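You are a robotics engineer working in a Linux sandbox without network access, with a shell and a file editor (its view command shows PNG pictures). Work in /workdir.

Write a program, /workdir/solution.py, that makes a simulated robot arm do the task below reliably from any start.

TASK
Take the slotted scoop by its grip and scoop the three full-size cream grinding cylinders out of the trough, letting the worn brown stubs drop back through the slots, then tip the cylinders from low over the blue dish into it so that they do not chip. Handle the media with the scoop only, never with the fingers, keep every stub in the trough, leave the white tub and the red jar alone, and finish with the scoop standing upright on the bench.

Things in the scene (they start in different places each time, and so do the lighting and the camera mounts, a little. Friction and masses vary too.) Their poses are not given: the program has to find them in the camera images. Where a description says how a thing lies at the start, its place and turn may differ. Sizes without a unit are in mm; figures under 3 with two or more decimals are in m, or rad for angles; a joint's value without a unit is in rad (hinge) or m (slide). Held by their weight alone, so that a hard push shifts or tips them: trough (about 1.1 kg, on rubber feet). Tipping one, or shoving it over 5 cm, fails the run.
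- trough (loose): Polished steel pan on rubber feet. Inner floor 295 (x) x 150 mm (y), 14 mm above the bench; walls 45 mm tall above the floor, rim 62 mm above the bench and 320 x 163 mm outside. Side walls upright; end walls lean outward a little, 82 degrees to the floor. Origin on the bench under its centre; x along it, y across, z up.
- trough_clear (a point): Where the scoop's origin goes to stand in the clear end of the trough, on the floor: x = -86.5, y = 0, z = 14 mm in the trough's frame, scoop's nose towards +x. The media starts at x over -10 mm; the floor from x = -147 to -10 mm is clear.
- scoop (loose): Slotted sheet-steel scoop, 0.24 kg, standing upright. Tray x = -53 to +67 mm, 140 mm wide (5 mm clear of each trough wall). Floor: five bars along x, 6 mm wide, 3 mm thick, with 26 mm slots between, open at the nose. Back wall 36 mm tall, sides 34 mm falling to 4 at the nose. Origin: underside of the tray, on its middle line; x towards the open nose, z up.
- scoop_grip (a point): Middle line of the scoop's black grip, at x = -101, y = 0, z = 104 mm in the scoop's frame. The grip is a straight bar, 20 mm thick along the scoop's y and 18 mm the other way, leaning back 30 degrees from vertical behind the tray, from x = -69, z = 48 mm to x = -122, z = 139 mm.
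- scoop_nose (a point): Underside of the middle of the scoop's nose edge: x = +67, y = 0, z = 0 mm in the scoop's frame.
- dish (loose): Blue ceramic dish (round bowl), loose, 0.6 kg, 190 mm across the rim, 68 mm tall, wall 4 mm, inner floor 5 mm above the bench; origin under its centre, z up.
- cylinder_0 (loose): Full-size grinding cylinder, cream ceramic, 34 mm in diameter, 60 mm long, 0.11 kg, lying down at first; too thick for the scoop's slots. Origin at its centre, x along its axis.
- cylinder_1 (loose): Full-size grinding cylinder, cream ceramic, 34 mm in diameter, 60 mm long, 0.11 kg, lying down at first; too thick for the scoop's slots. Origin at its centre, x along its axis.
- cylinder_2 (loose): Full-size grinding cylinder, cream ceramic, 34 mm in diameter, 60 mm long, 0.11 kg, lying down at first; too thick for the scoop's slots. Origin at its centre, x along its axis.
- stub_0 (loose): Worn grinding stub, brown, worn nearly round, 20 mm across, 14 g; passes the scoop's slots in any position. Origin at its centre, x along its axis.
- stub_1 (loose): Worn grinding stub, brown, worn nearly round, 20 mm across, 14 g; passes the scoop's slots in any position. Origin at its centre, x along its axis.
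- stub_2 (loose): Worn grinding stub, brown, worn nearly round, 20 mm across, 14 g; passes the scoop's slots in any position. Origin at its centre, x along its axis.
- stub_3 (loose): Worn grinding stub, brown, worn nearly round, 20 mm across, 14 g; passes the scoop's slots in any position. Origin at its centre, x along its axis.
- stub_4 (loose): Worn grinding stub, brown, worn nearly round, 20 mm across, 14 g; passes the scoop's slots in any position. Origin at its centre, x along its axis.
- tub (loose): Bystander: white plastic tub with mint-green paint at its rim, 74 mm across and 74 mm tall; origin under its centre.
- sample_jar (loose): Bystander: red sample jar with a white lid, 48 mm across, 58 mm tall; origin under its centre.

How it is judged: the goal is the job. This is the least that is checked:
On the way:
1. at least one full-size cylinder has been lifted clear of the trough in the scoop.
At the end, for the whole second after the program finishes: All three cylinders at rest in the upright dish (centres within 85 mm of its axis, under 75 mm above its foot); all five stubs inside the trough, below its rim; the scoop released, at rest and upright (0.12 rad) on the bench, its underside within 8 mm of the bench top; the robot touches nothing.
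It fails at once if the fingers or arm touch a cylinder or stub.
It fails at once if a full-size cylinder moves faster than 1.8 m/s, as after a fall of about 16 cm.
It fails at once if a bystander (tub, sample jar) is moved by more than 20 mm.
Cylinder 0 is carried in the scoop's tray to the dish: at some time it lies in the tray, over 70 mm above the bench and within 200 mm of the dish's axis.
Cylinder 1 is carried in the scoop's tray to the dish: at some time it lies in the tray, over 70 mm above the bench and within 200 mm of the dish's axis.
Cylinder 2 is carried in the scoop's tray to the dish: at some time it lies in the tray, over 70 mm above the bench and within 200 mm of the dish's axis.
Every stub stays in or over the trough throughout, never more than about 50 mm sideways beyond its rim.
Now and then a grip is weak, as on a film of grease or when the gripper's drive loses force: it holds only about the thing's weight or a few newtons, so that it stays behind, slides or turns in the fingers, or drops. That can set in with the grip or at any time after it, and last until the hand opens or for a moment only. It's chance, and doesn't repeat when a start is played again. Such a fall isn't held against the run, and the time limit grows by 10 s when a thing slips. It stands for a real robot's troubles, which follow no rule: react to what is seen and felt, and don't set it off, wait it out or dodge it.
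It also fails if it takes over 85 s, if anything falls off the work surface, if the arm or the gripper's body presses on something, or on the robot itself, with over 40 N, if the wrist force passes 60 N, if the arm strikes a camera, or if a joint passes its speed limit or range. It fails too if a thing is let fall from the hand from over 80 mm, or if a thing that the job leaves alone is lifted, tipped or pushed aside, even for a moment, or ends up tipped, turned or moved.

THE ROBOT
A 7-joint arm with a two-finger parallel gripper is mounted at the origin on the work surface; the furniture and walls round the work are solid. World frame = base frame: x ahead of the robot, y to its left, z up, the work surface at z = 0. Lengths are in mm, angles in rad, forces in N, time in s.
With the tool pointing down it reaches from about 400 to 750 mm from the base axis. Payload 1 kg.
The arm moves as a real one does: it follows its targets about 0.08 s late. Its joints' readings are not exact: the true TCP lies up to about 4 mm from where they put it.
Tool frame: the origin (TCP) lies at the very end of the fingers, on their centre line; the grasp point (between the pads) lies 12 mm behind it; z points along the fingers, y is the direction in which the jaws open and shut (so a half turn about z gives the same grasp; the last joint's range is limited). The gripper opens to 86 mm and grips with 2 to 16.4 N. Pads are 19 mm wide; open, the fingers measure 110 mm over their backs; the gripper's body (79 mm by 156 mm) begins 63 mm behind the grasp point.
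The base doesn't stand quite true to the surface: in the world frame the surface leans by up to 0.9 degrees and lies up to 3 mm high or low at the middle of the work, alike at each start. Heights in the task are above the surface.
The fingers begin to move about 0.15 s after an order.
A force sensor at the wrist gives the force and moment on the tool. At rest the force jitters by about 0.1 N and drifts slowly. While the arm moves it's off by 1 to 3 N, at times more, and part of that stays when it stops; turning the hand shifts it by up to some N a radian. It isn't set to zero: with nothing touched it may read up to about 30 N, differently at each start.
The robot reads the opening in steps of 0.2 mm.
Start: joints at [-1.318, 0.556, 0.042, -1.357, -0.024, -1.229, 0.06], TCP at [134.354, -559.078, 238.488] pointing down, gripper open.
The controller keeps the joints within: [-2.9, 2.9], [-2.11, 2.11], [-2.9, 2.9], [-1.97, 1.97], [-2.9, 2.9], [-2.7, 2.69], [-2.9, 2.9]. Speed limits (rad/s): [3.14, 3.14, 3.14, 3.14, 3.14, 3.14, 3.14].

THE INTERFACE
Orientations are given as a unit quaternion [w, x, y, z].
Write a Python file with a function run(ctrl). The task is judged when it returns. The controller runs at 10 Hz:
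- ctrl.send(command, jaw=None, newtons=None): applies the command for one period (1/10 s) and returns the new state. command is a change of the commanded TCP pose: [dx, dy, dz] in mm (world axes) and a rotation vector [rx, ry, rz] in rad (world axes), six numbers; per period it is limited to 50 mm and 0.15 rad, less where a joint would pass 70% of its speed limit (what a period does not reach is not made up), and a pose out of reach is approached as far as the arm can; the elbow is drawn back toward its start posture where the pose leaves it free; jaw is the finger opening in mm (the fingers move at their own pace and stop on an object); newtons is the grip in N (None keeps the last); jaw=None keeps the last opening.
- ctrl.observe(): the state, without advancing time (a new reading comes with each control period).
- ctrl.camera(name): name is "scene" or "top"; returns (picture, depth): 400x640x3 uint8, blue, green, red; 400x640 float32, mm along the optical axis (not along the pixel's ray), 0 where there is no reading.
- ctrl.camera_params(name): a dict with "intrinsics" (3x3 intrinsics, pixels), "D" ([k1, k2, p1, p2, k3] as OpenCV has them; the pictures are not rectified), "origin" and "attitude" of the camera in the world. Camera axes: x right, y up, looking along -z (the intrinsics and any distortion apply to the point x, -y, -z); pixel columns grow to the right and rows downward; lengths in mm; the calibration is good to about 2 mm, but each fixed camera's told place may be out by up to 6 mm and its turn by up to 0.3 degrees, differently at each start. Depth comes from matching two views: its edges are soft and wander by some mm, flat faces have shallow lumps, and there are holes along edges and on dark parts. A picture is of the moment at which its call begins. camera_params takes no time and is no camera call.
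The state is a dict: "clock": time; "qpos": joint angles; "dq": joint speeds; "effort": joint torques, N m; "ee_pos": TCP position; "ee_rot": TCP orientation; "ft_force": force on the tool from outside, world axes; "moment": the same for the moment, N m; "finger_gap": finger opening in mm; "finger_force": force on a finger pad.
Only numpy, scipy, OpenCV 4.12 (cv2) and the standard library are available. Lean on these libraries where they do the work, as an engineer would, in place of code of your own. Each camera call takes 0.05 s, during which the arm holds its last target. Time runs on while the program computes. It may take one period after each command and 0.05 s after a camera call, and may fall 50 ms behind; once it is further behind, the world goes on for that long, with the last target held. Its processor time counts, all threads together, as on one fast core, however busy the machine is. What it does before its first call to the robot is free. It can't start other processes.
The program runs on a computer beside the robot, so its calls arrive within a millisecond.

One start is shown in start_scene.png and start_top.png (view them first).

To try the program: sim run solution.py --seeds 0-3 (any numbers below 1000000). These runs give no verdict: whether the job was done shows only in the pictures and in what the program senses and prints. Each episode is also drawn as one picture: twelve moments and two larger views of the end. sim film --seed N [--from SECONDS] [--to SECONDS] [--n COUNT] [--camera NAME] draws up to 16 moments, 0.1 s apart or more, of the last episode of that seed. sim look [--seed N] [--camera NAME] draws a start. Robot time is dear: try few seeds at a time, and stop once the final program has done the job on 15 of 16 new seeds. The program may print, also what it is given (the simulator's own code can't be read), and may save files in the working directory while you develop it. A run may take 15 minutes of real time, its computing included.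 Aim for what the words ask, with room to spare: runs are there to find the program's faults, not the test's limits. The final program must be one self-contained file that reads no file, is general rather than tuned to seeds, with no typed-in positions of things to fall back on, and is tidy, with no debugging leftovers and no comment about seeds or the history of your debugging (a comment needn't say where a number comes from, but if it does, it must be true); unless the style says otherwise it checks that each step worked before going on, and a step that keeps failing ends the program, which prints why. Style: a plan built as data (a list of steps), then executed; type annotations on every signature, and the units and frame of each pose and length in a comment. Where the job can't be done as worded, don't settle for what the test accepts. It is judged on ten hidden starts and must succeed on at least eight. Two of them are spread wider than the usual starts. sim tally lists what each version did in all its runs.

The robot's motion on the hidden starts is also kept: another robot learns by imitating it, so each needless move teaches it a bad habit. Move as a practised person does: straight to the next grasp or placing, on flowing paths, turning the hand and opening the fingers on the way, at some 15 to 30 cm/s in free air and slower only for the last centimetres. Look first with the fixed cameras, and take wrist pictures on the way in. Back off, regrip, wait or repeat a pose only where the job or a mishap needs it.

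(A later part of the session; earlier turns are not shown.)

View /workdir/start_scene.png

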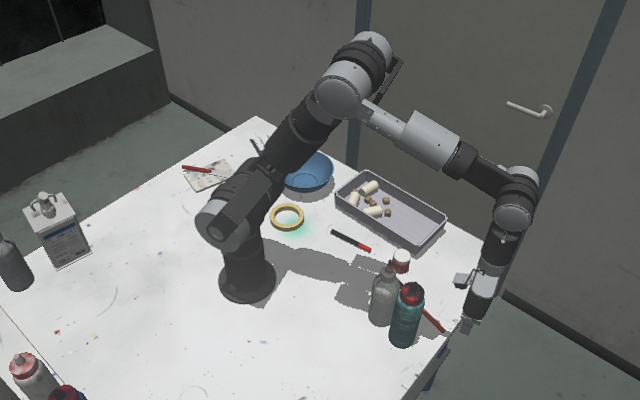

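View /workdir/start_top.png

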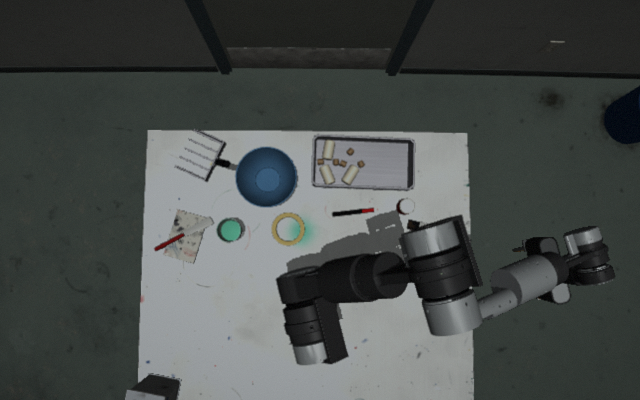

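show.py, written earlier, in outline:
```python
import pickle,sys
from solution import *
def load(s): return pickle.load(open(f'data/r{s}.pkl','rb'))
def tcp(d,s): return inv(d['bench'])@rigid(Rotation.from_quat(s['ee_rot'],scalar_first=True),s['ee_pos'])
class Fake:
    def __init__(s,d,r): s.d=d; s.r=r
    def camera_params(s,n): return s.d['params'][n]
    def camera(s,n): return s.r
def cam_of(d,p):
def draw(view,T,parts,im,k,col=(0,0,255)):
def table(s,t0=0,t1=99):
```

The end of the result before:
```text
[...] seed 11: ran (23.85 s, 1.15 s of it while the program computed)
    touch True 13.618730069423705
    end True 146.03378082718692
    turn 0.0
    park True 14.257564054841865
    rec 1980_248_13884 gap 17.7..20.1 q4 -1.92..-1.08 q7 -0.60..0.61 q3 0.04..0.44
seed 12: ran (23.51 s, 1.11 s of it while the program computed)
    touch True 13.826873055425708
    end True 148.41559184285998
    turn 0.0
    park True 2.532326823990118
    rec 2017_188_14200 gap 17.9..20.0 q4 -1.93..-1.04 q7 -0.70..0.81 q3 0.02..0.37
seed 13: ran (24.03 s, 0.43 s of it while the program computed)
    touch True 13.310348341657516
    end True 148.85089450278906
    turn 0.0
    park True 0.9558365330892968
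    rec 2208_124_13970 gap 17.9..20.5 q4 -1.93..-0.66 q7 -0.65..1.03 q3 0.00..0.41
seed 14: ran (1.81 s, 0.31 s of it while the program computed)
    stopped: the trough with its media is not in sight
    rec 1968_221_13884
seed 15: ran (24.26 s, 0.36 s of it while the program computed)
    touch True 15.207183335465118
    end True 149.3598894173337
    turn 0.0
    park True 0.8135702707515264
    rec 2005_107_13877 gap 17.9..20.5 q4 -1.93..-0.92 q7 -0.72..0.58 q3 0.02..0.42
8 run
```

```bash
cd /workdir; grep peaks out.txt; python3 -c "
from show import *
sheet([8,9,10,11,12,13,14,15],cols=4,only=['lift','final'])
im=cv2.imread('m.png'); cv2.imwrite('m.png',cv2.resize(im,None,fx=.8,fy=.8,interpolation=cv2.INTER_AREA))
table(11,19,30)
d=load(14); cv2.imwrite('m2.png',cv2.resize(d['pics'][0][3][0][100:260,130:520],None,fx=4,fy=4,interpolation=cv2.INTER_CUBIC))"
```

View /workdir/m.png

View /workdir/m2.png

```text
  peaks (forces smoothed over 0.04 s; joint_speed as a share of its limit): {'wrist_N': 12.31, 'joint_speed': 0.3}
  peaks (forces smoothed over 0.04 s; joint_speed as a share of its limit): {'wrist_N': 10.38, 'joint_speed': 0.3}
  peaks (forces smoothed over 0.04 s; joint_speed as a share of its limit): {'wrist_N': 8.45, 'joint_speed': 0.61}
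  peaks (forces smoothed over 0.04 s; joint_speed as a share of its limit): {'wrist_N': 9.01, 'joint_speed': 0.27}
  peaks (forces smoothed over 0.04 s; joint_speed as a share of its limit): {'wrist_N': 11.18, 'joint_speed': 0.45}
  peaks (forces smoothed over 0.04 s; joint_speed as a share of its limit): {'wrist_N': 8.48, 'joint_speed': 0.43}
  peaks (forces smoothed over 0.04 s; joint_speed as a share of its limit): {'wrist_N': 0.17, 'joint_speed': 0.0}
  peaks (forces smoothed over 0.04 s; joint_speed as a share of its limit): {'wrist_N': 10.8, 'joint_speed': 0.28}
Traceback (most recent call last):
  File "<string>", line 3, in <module>
    sheet([8,9,10,11,12,13,14,15],cols=4,only=['lift','final'])
    ~~~~~^^^^^^^^^^^^^^^^^^^^^^^^^^^^^^^^^^^^^^^^^^^^^^^^^^^^^^
  File "/workdir/show.py", line 29, in sheet
    S=tcp(d,p[2])@inv(i['grip']) if 'grip' in i else i['trough']
                                                     ~^^^^^^^^^^
KeyError: 'trough'
```

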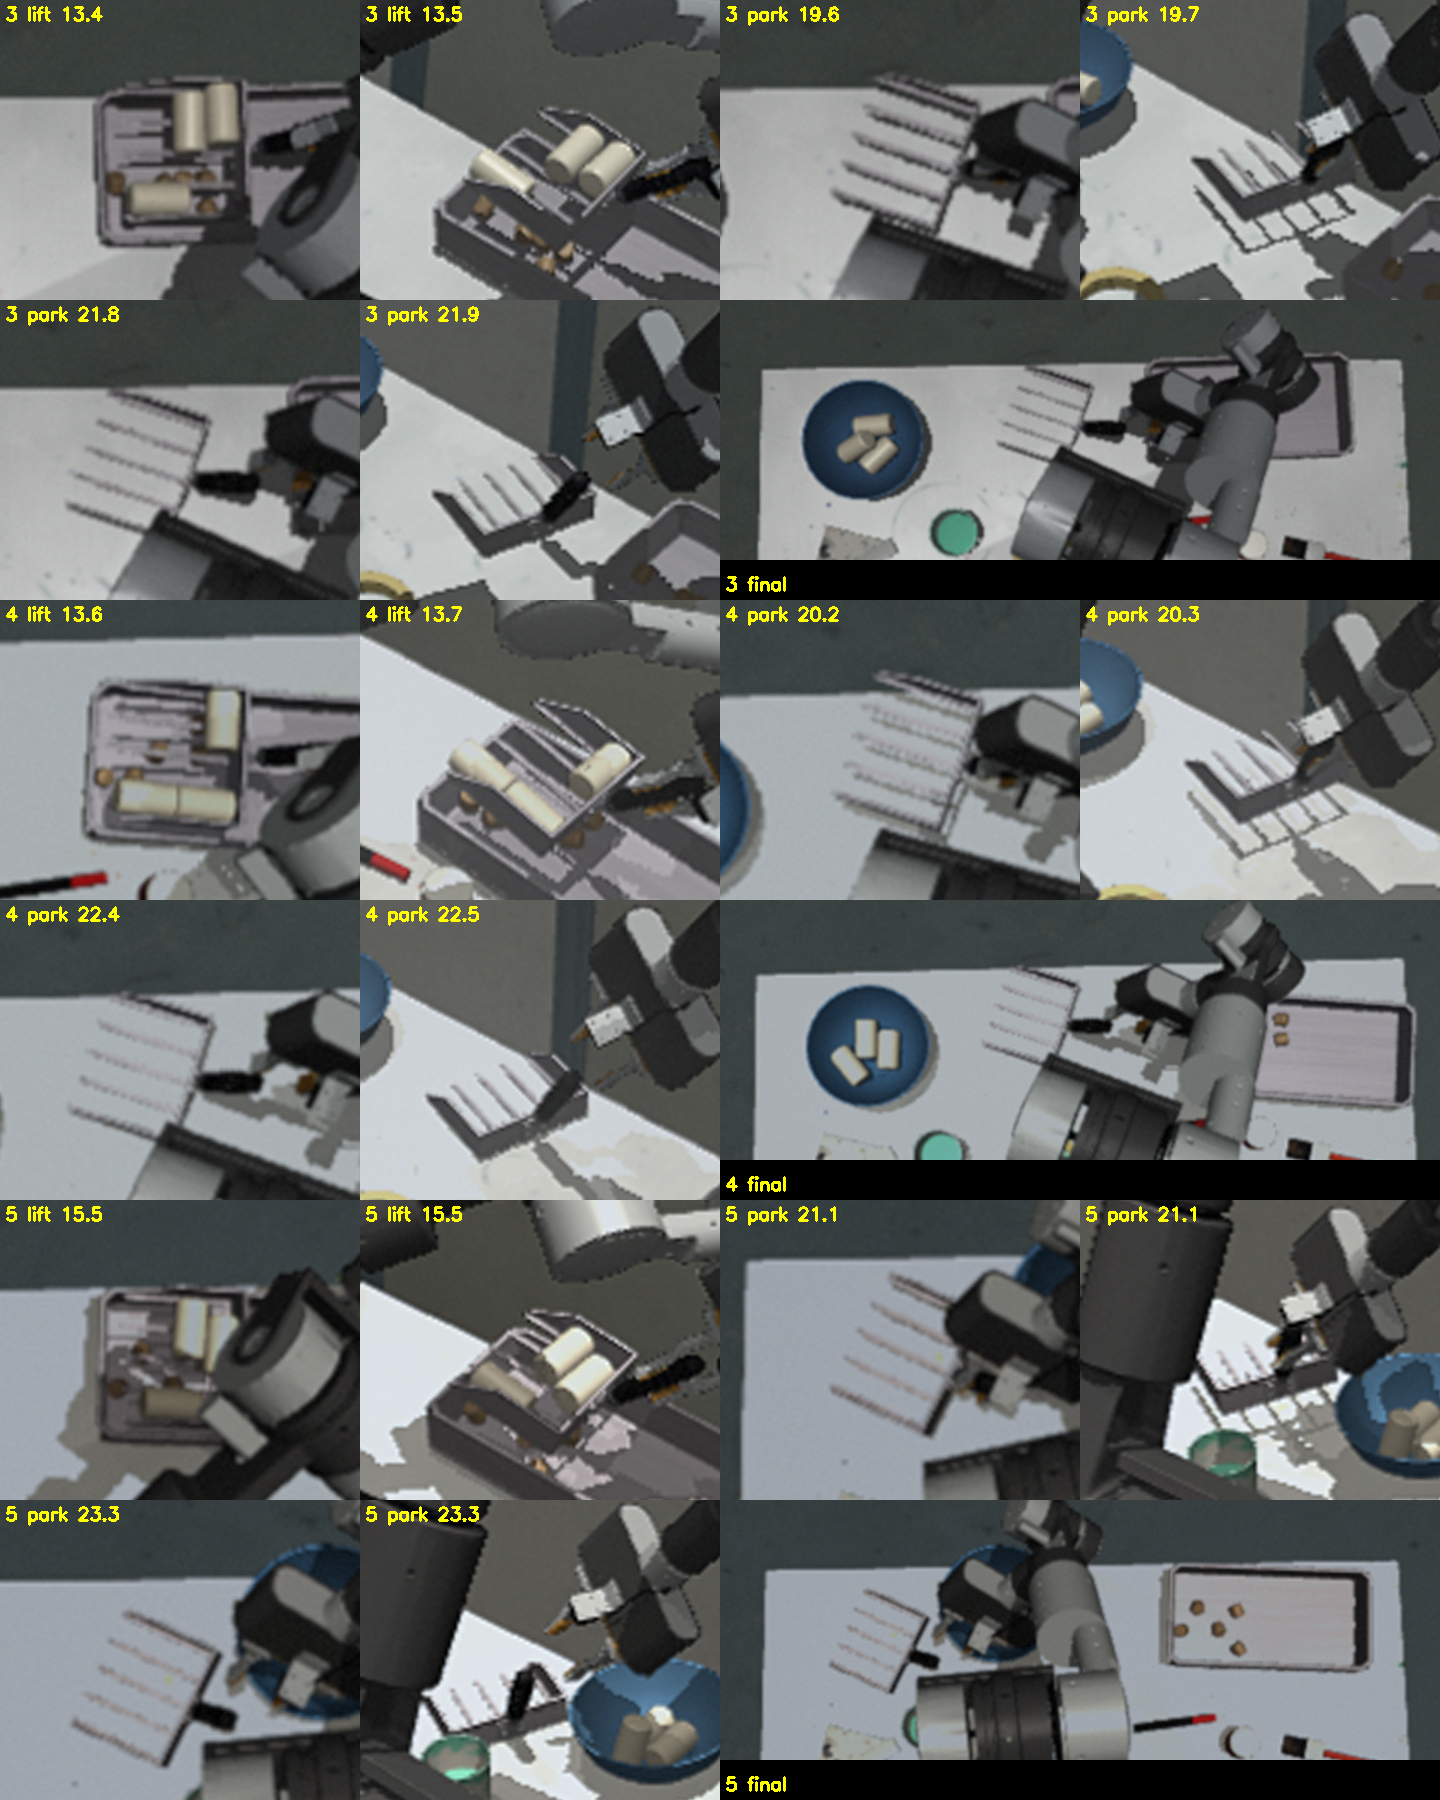

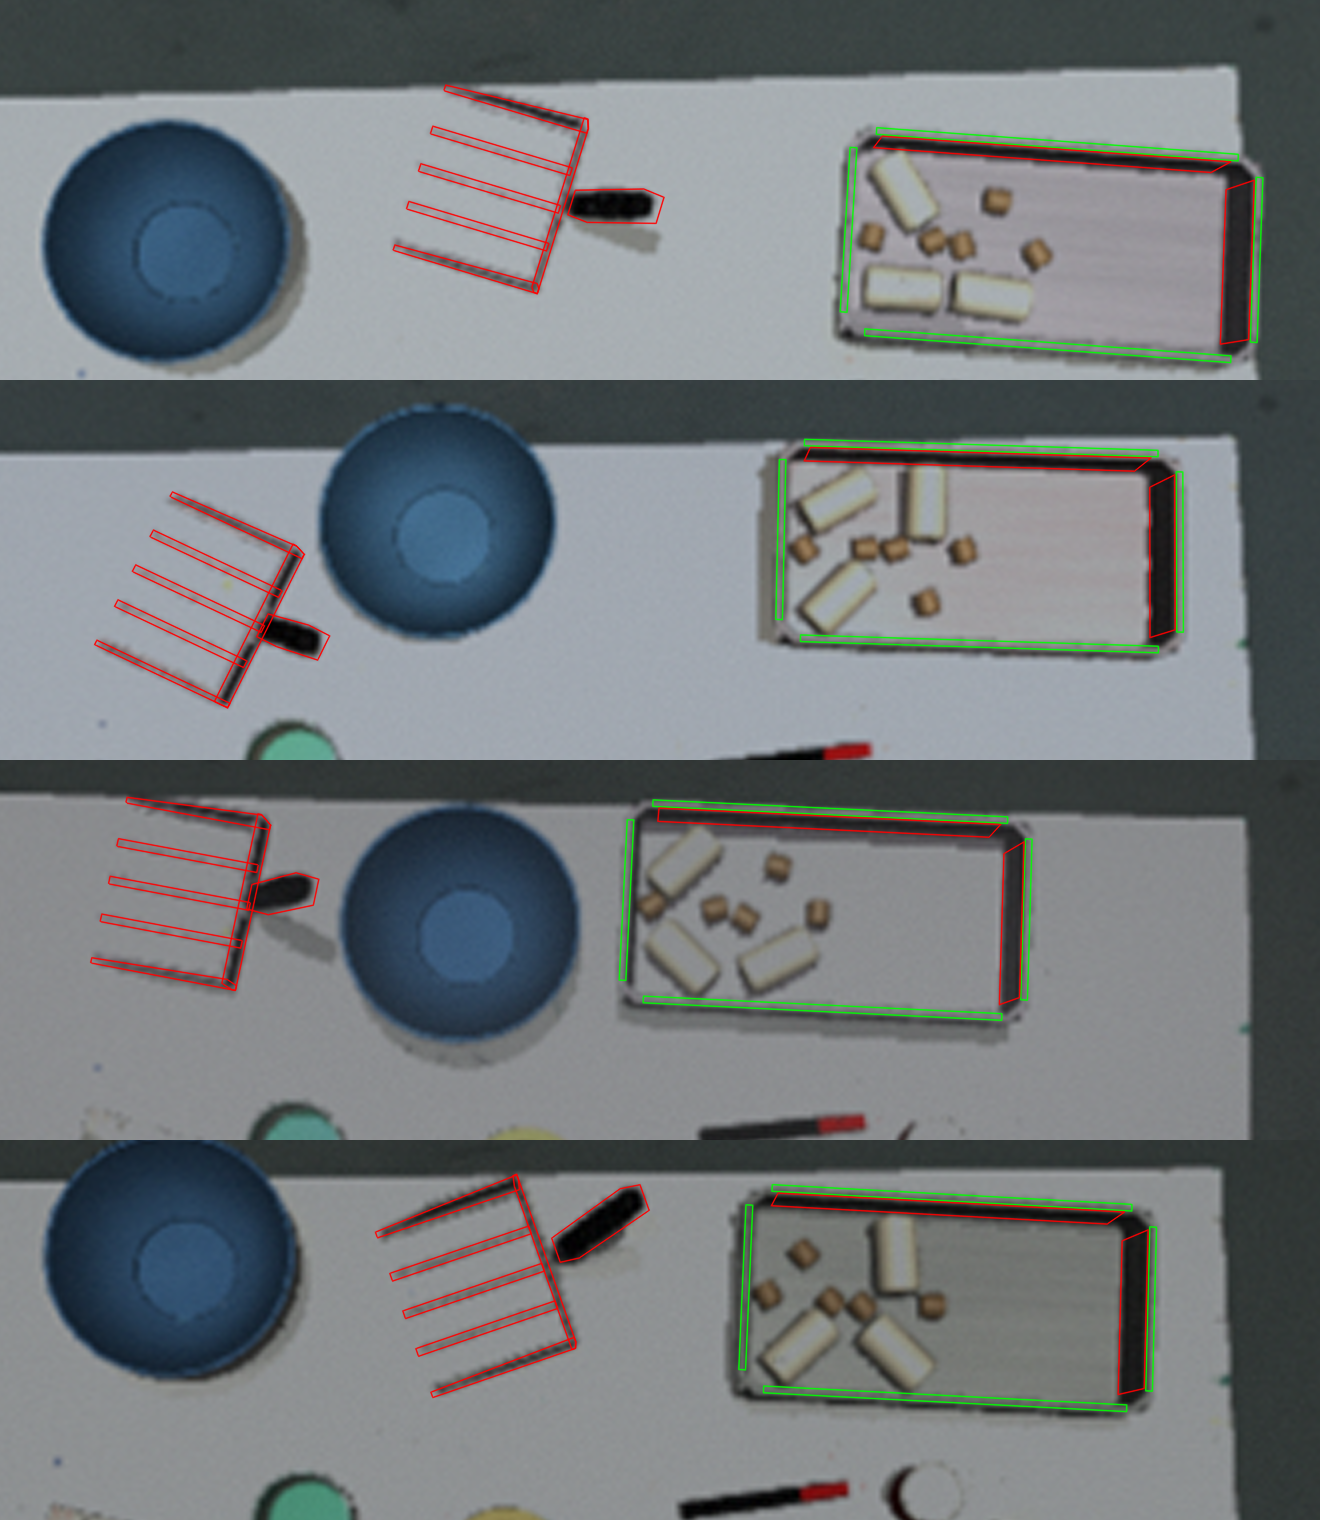

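```bash
cd /workdir; sed -i "s/else i\['trough'\]$/else np.eye(4)/" show.py; python3 -c "
from show import *
sheet([8,9,10,11,12,13,15],cols=4,only=['lift','final'])
im=cv2.imread('m.png'); cv2.imwrite('m.png',cv2.resize(im,None,fx=.9,fy=.9,interpolation=cv2.INTER_AREA))
table(11,19,21);table(8,11.5,15)
d=load(14); cv2.imwrite('m2.png',cv2.resize(d['pics'][0][3][0][100:260,130:520],None,fx=4,fy=4,interpolation=cv2.INTER_CUBIC))"
```

View /workdir/m.png

View /workdir/m2.png

```text
19.07 park         [266.3  55.8  80.1] [-0.01  0.82 -0.01] F [ 2.7  1.8 -5.8] M [-0.32 -0.22  0.07] 17.9 15.7
19.17 park         [275.2  56.6  89. ] [-0.03  0.78 -0.01] F [ 3.3  3.4 -3.8] M [-0.27 -0.12  0.07] 17.9 15.7
19.27 park         [295.1  53.8  94.5] [-0.05  0.72 -0.03] F [ 2.5  2.7 -4.4] M [-0.3  -0.22  0.06] 17.9 15.6
19.37 park         [317.4  53.9  95.6] [-0.08  0.65 -0.03] F [ 1.7  2.5 -5.4] M [-0.34 -0.06  0.06] 17.9 15.7
19.47 park         [343.   55.1  95. ] [-0.1   0.59 -0.03] F [ 2.4  3.4 -6.6] M [-0.29 -0.02  0.04] 17.9 15.7
19.57 park         [369.5  56.2  94.6] [-0.12  0.52 -0.03] F [ 3.   3.  -6.6] M [-0.26  0.03  0.04] 17.9 15.7
19.67 park         [395.1  56.4  94.2] [-0.13  0.45 -0.04] F [ 1.6  2.2 -5.2] M [-0.29  0.14  0.03] 17.9 15.8
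19.77 park         [421.3  57.   93.8] [-0.15  0.38 -0.03] F [ 2.1  0.8 -6.8] M [-0.25  0.21  0.04] 17.9 15.9
19.87 park         [447.4  57.8  93.4] [-0.17  0.32 -0.03] F [ 1.2  3.9 -7.3] M [-0.22  0.29  0.05] 17.9 15.9
19.97 park         [473.5  58.1  93.1] [-0.19  0.25 -0.03] F [ 1.1  4.9 -6.6] M [-0.23  0.38  0.03] 17.9 16.0
20.07 park         [499.6  58.2  94. ] [-0.21  0.18 -0.03] F [ 0.2  5.2 -6.6] M [-0.19  0.47  0.04] 17.9 16.0
20.17 park         [525.5  57.8  96.4] [-0.22  0.11 -0.02] F [ 1.8  2.  -6.3] M [-0.14  0.46  0.03] 17.9 16.0
20.27 park         [546.8  58.1  93.5] [-0.24  0.06 -0.02] F [ 2.3  3.2 -4.3] M [-0.15  0.54  0.02] 17.9 16.1
20.37 park         [561.1  58.6  86. ] [-0.25  0.02 -0.01] F [ 0.9  2.  -5.4] M [-0.12  0.54  0.04] 17.9 16.1
20.47 park         [568.   58.6  74.1] [-0.25  0.   -0.01] F [ 2.2  3.1 -6.2] M [-0.13  0.59  0.04] 17.9 16.1
20.57 park         [570.   58.   59.4] [-0.26 -0.   -0.01] F [ 2.   2.  -6.8] M [-0.16  0.62  0.01] 17.9 16.1
20.77 park         [573.   59.8  44. ] [-0.26 -0.01 -0.01] F [ 2.1  3.2 -4.2] M [-0.11  0.4   0.04] 17.9 15.9
20.87 park         [573.3  63.2  27.2] [-0.26 -0.    0.  ] F [ 0.2  3.8 -7.6] M [-0.17  0.74  0.02] 17.9 16.3
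20.97 park         [571.8  65.7  14.6] [-0.25  0.    0.01] F [ 1.7  3.7 -4.8] M [-0.18  0.38  0.06] 17.9 15.5
11.54 enter        [-16.2   0.7  16.9] [0.   0.15 0.  ] F [-0.2 -4.5  1.3] M [-0.05  0.46 -0.08] 17.9 16.3
11.64 enter        [-16.2   0.6  15. ] [0.   0.15 0.  ] F [ 0.  -4.3  0.9] M [-0.01  0.47 -0.06] 17.9 16.3
11.74 enter        [-15.9   0.5  13.8] [ 0.    0.15 -0.  ] F [-0.2 -3.8  4. ] M [ 0.    0.1  -0.01] 17.9 16.4
11.84 sweep        [-15.7   0.5  13.4] [ 0.    0.15 -0.  ] F [-0.5 -3.6  5. ] M [-0.02 -0.03 -0.03] 17.9 16.4
11.94 sweep        [-14.    1.   12.6] [0.   0.15 0.  ] F [-1.1 -4.6  5.6] M [-0.06 -0.16 -0.09] 18.1 16.6
12.04 sweep        [-10.2   1.6  10.3] [0.   0.14 0.  ] F [-2.  -5.7  5.4] M [-0.22 -0.2  -0.14] 18.2 16.9
12.14 sweep        [-3.4  1.2 11.9] [ 0.    0.14 -0.  ] F [-0.6 -3.4  5.2] M [-0.08 -0.03 -0.08] 18.1 16.5
12.24 sweep        [ 5.   1.  13.4] [ 0.    0.13 -0.  ] F [-1.2 -3.3  3.5] M [ 0.03  0.24 -0.02] 17.9 16.3
12.34 sweep        [14.6  0.4 13.7] [ 0.    0.13 -0.  ] F [ 0.2 -3.5  4. ] M [ 0.02  0.34 -0.02] 17.9 16.3
12.44 sweep        [23.3  0.4 13.8] [ 0.    0.12 -0.  ] F [-0.7 -3.9  3. ] M [ 0.01  0.37 -0.03] 17.9 16.3
12.54 sweep        [32.1  0.4 14.1] [0.   0.12 0.  ] F [ 0.6 -4.3  1.8] M [ 0.02  0.45 -0.02] 17.9 16.3
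12.64 sweep        [40.1  0.2 14.6] [-0.    0.12  0.  ] F [-0.4 -2.8  1.9] M [0.04 0.56 0.  ] 17.9 16.3
12.74 sweep        [49.7 -0.3 15. ] [-0.    0.11 -0.  ] F [-0.2 -3.8  0.7] M [ 0.04  0.59 -0.02] 17.9 16.3
12.84 sweep        [59.5 -0.8 15.2] [ 0.   0.1 -0. ] F [-0.4 -4.2  1.8] M [-0.01  0.59 -0.03] 17.9 16.3
12.94 sweep        [67.2 -0.9 15.1] [-0.   0.1 -0. ] F [-0.5 -4.5  0.7] M [-0.04  0.68 -0.02] 17.9 16.4
13.04 sweep        [76.3 -0.3 15.1] [-0.    0.09 -0.  ] F [-1.4 -3.8  0.3] M [-0.01  0.59 -0.02] 17.9 16.4
13.14 sweep        [85.3 -0.4 14.9] [-0.    0.09 -0.  ] F [-1.  -5.   2.4] M [-0.02  0.56 -0.01] 17.9 16.4
13.24 sweep        [93.9 -0.1 14.9] [-0.    0.08 -0.  ] F [-1.7 -3.8  2.1] M [-0.02  0.55  0.01] 17.9 16.4
13.34 sweep        [103.   -0.3  14.6] [-0.    0.07 -0.  ] F [-1.1 -4.   3. ] M [-0.03  0.52 -0.02] 17.9 16.4
13.44 sweep        [111.5   0.   14.6] [ 0.    0.07 -0.  ] F [-1.9 -3.2  4.4] M [0.02 0.48 0.04] 17.9 16.4
13.54 sweep        [119.4   0.3  14.4] [-0.    0.06  0.  ] F [-3.  -4.4  4.3] M [0.02 0.42 0.01] 17.9 16.4
13.64 sweep        [124.7  -0.3  14.3] [-0.    0.06 -0.  ] F [-2.2 -4.3  5.3] M [ 0.01  0.45 -0.03] 17.9 16.4
13.74 sweep        [129.1  -0.2  14.1] [-0.    0.06 -0.  ] F [-2.7 -2.8  5.1] M [0.01 0.42 0.  ] 17.9 16.4
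13.84 sweep        [133.3  -0.1  13.9] [-0.    0.06  0.  ] F [-2.4 -4.1  5.5] M [-0.01  0.34 -0.02] 17.9 16.4
13.94 sweep        [136.6  -0.1  13.9] [0.   0.06 0.  ] F [-2.  -4.1  4.9] M [-0.02  0.3  -0.04] 17.9 16.4
14.04 sweep        [139.4  -0.1  13.8] [0.   0.05 0.  ] F [-1.9 -3.8  4.8] M [-0.03  0.31 -0.04] 17.9 16.4
14.14 sweep        [141.3  -0.   13.8] [-0.    0.06 -0.  ] F [-3.5 -3.3  5.1] M [-0.02  0.35 -0.03] 17.9 16.5
14.24 sweep        [144.8   0.2  13.9] [0.   0.05 0.  ] F [-2.6 -4.5  4.8] M [-0.02  0.32 -0.02] 17.9 16.4
14.34 sweep        [148.5   0.3  13.9] [0.   0.05 0.  ] F [-2.5 -4.1  5.2] M [ 0.    0.3  -0.01] 17.9 16.5
14.44 sweep        [149.6   0.1  13.7] [ 0.    0.06 -0.  ] F [-4.3 -4.4  6. ] M [0.01 0.44 0.02] 17.9 16.5
14.54 sweep        [149.8  -0.2  13.5] [-0.    0.06 -0.  ] F [-6.1 -3.9  7.8] M [0.01 0.7  0.06] 17.9 16.5
14.64 lift         [150.   -0.4  13.5] [-0.    0.06 -0.  ] F [-8.7 -4.   9.1] M [0.04 0.93 0.09] 17.9 16.5
14.74 lift         [150.2  -0.7  13.6] [-0.    0.06 -0.  ] F [-10.1  -4.1   9.7] M [0.06 1.11 0.14] 17.9 16.5
14.84 lift         [150.7  -0.6  14.3] [-0.    0.06 -0.  ] F [-10.2  -3.9   8.6] M [-0.05  1.41  0.1 ] 17.9 16.4
14.94 lift         [151.2  -0.1  15.2] [-0.    0.05 -0.  ] F [-9.2 -4.8  7.4] M [-0.11  1.65  0.08] 17.9 16.4
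```

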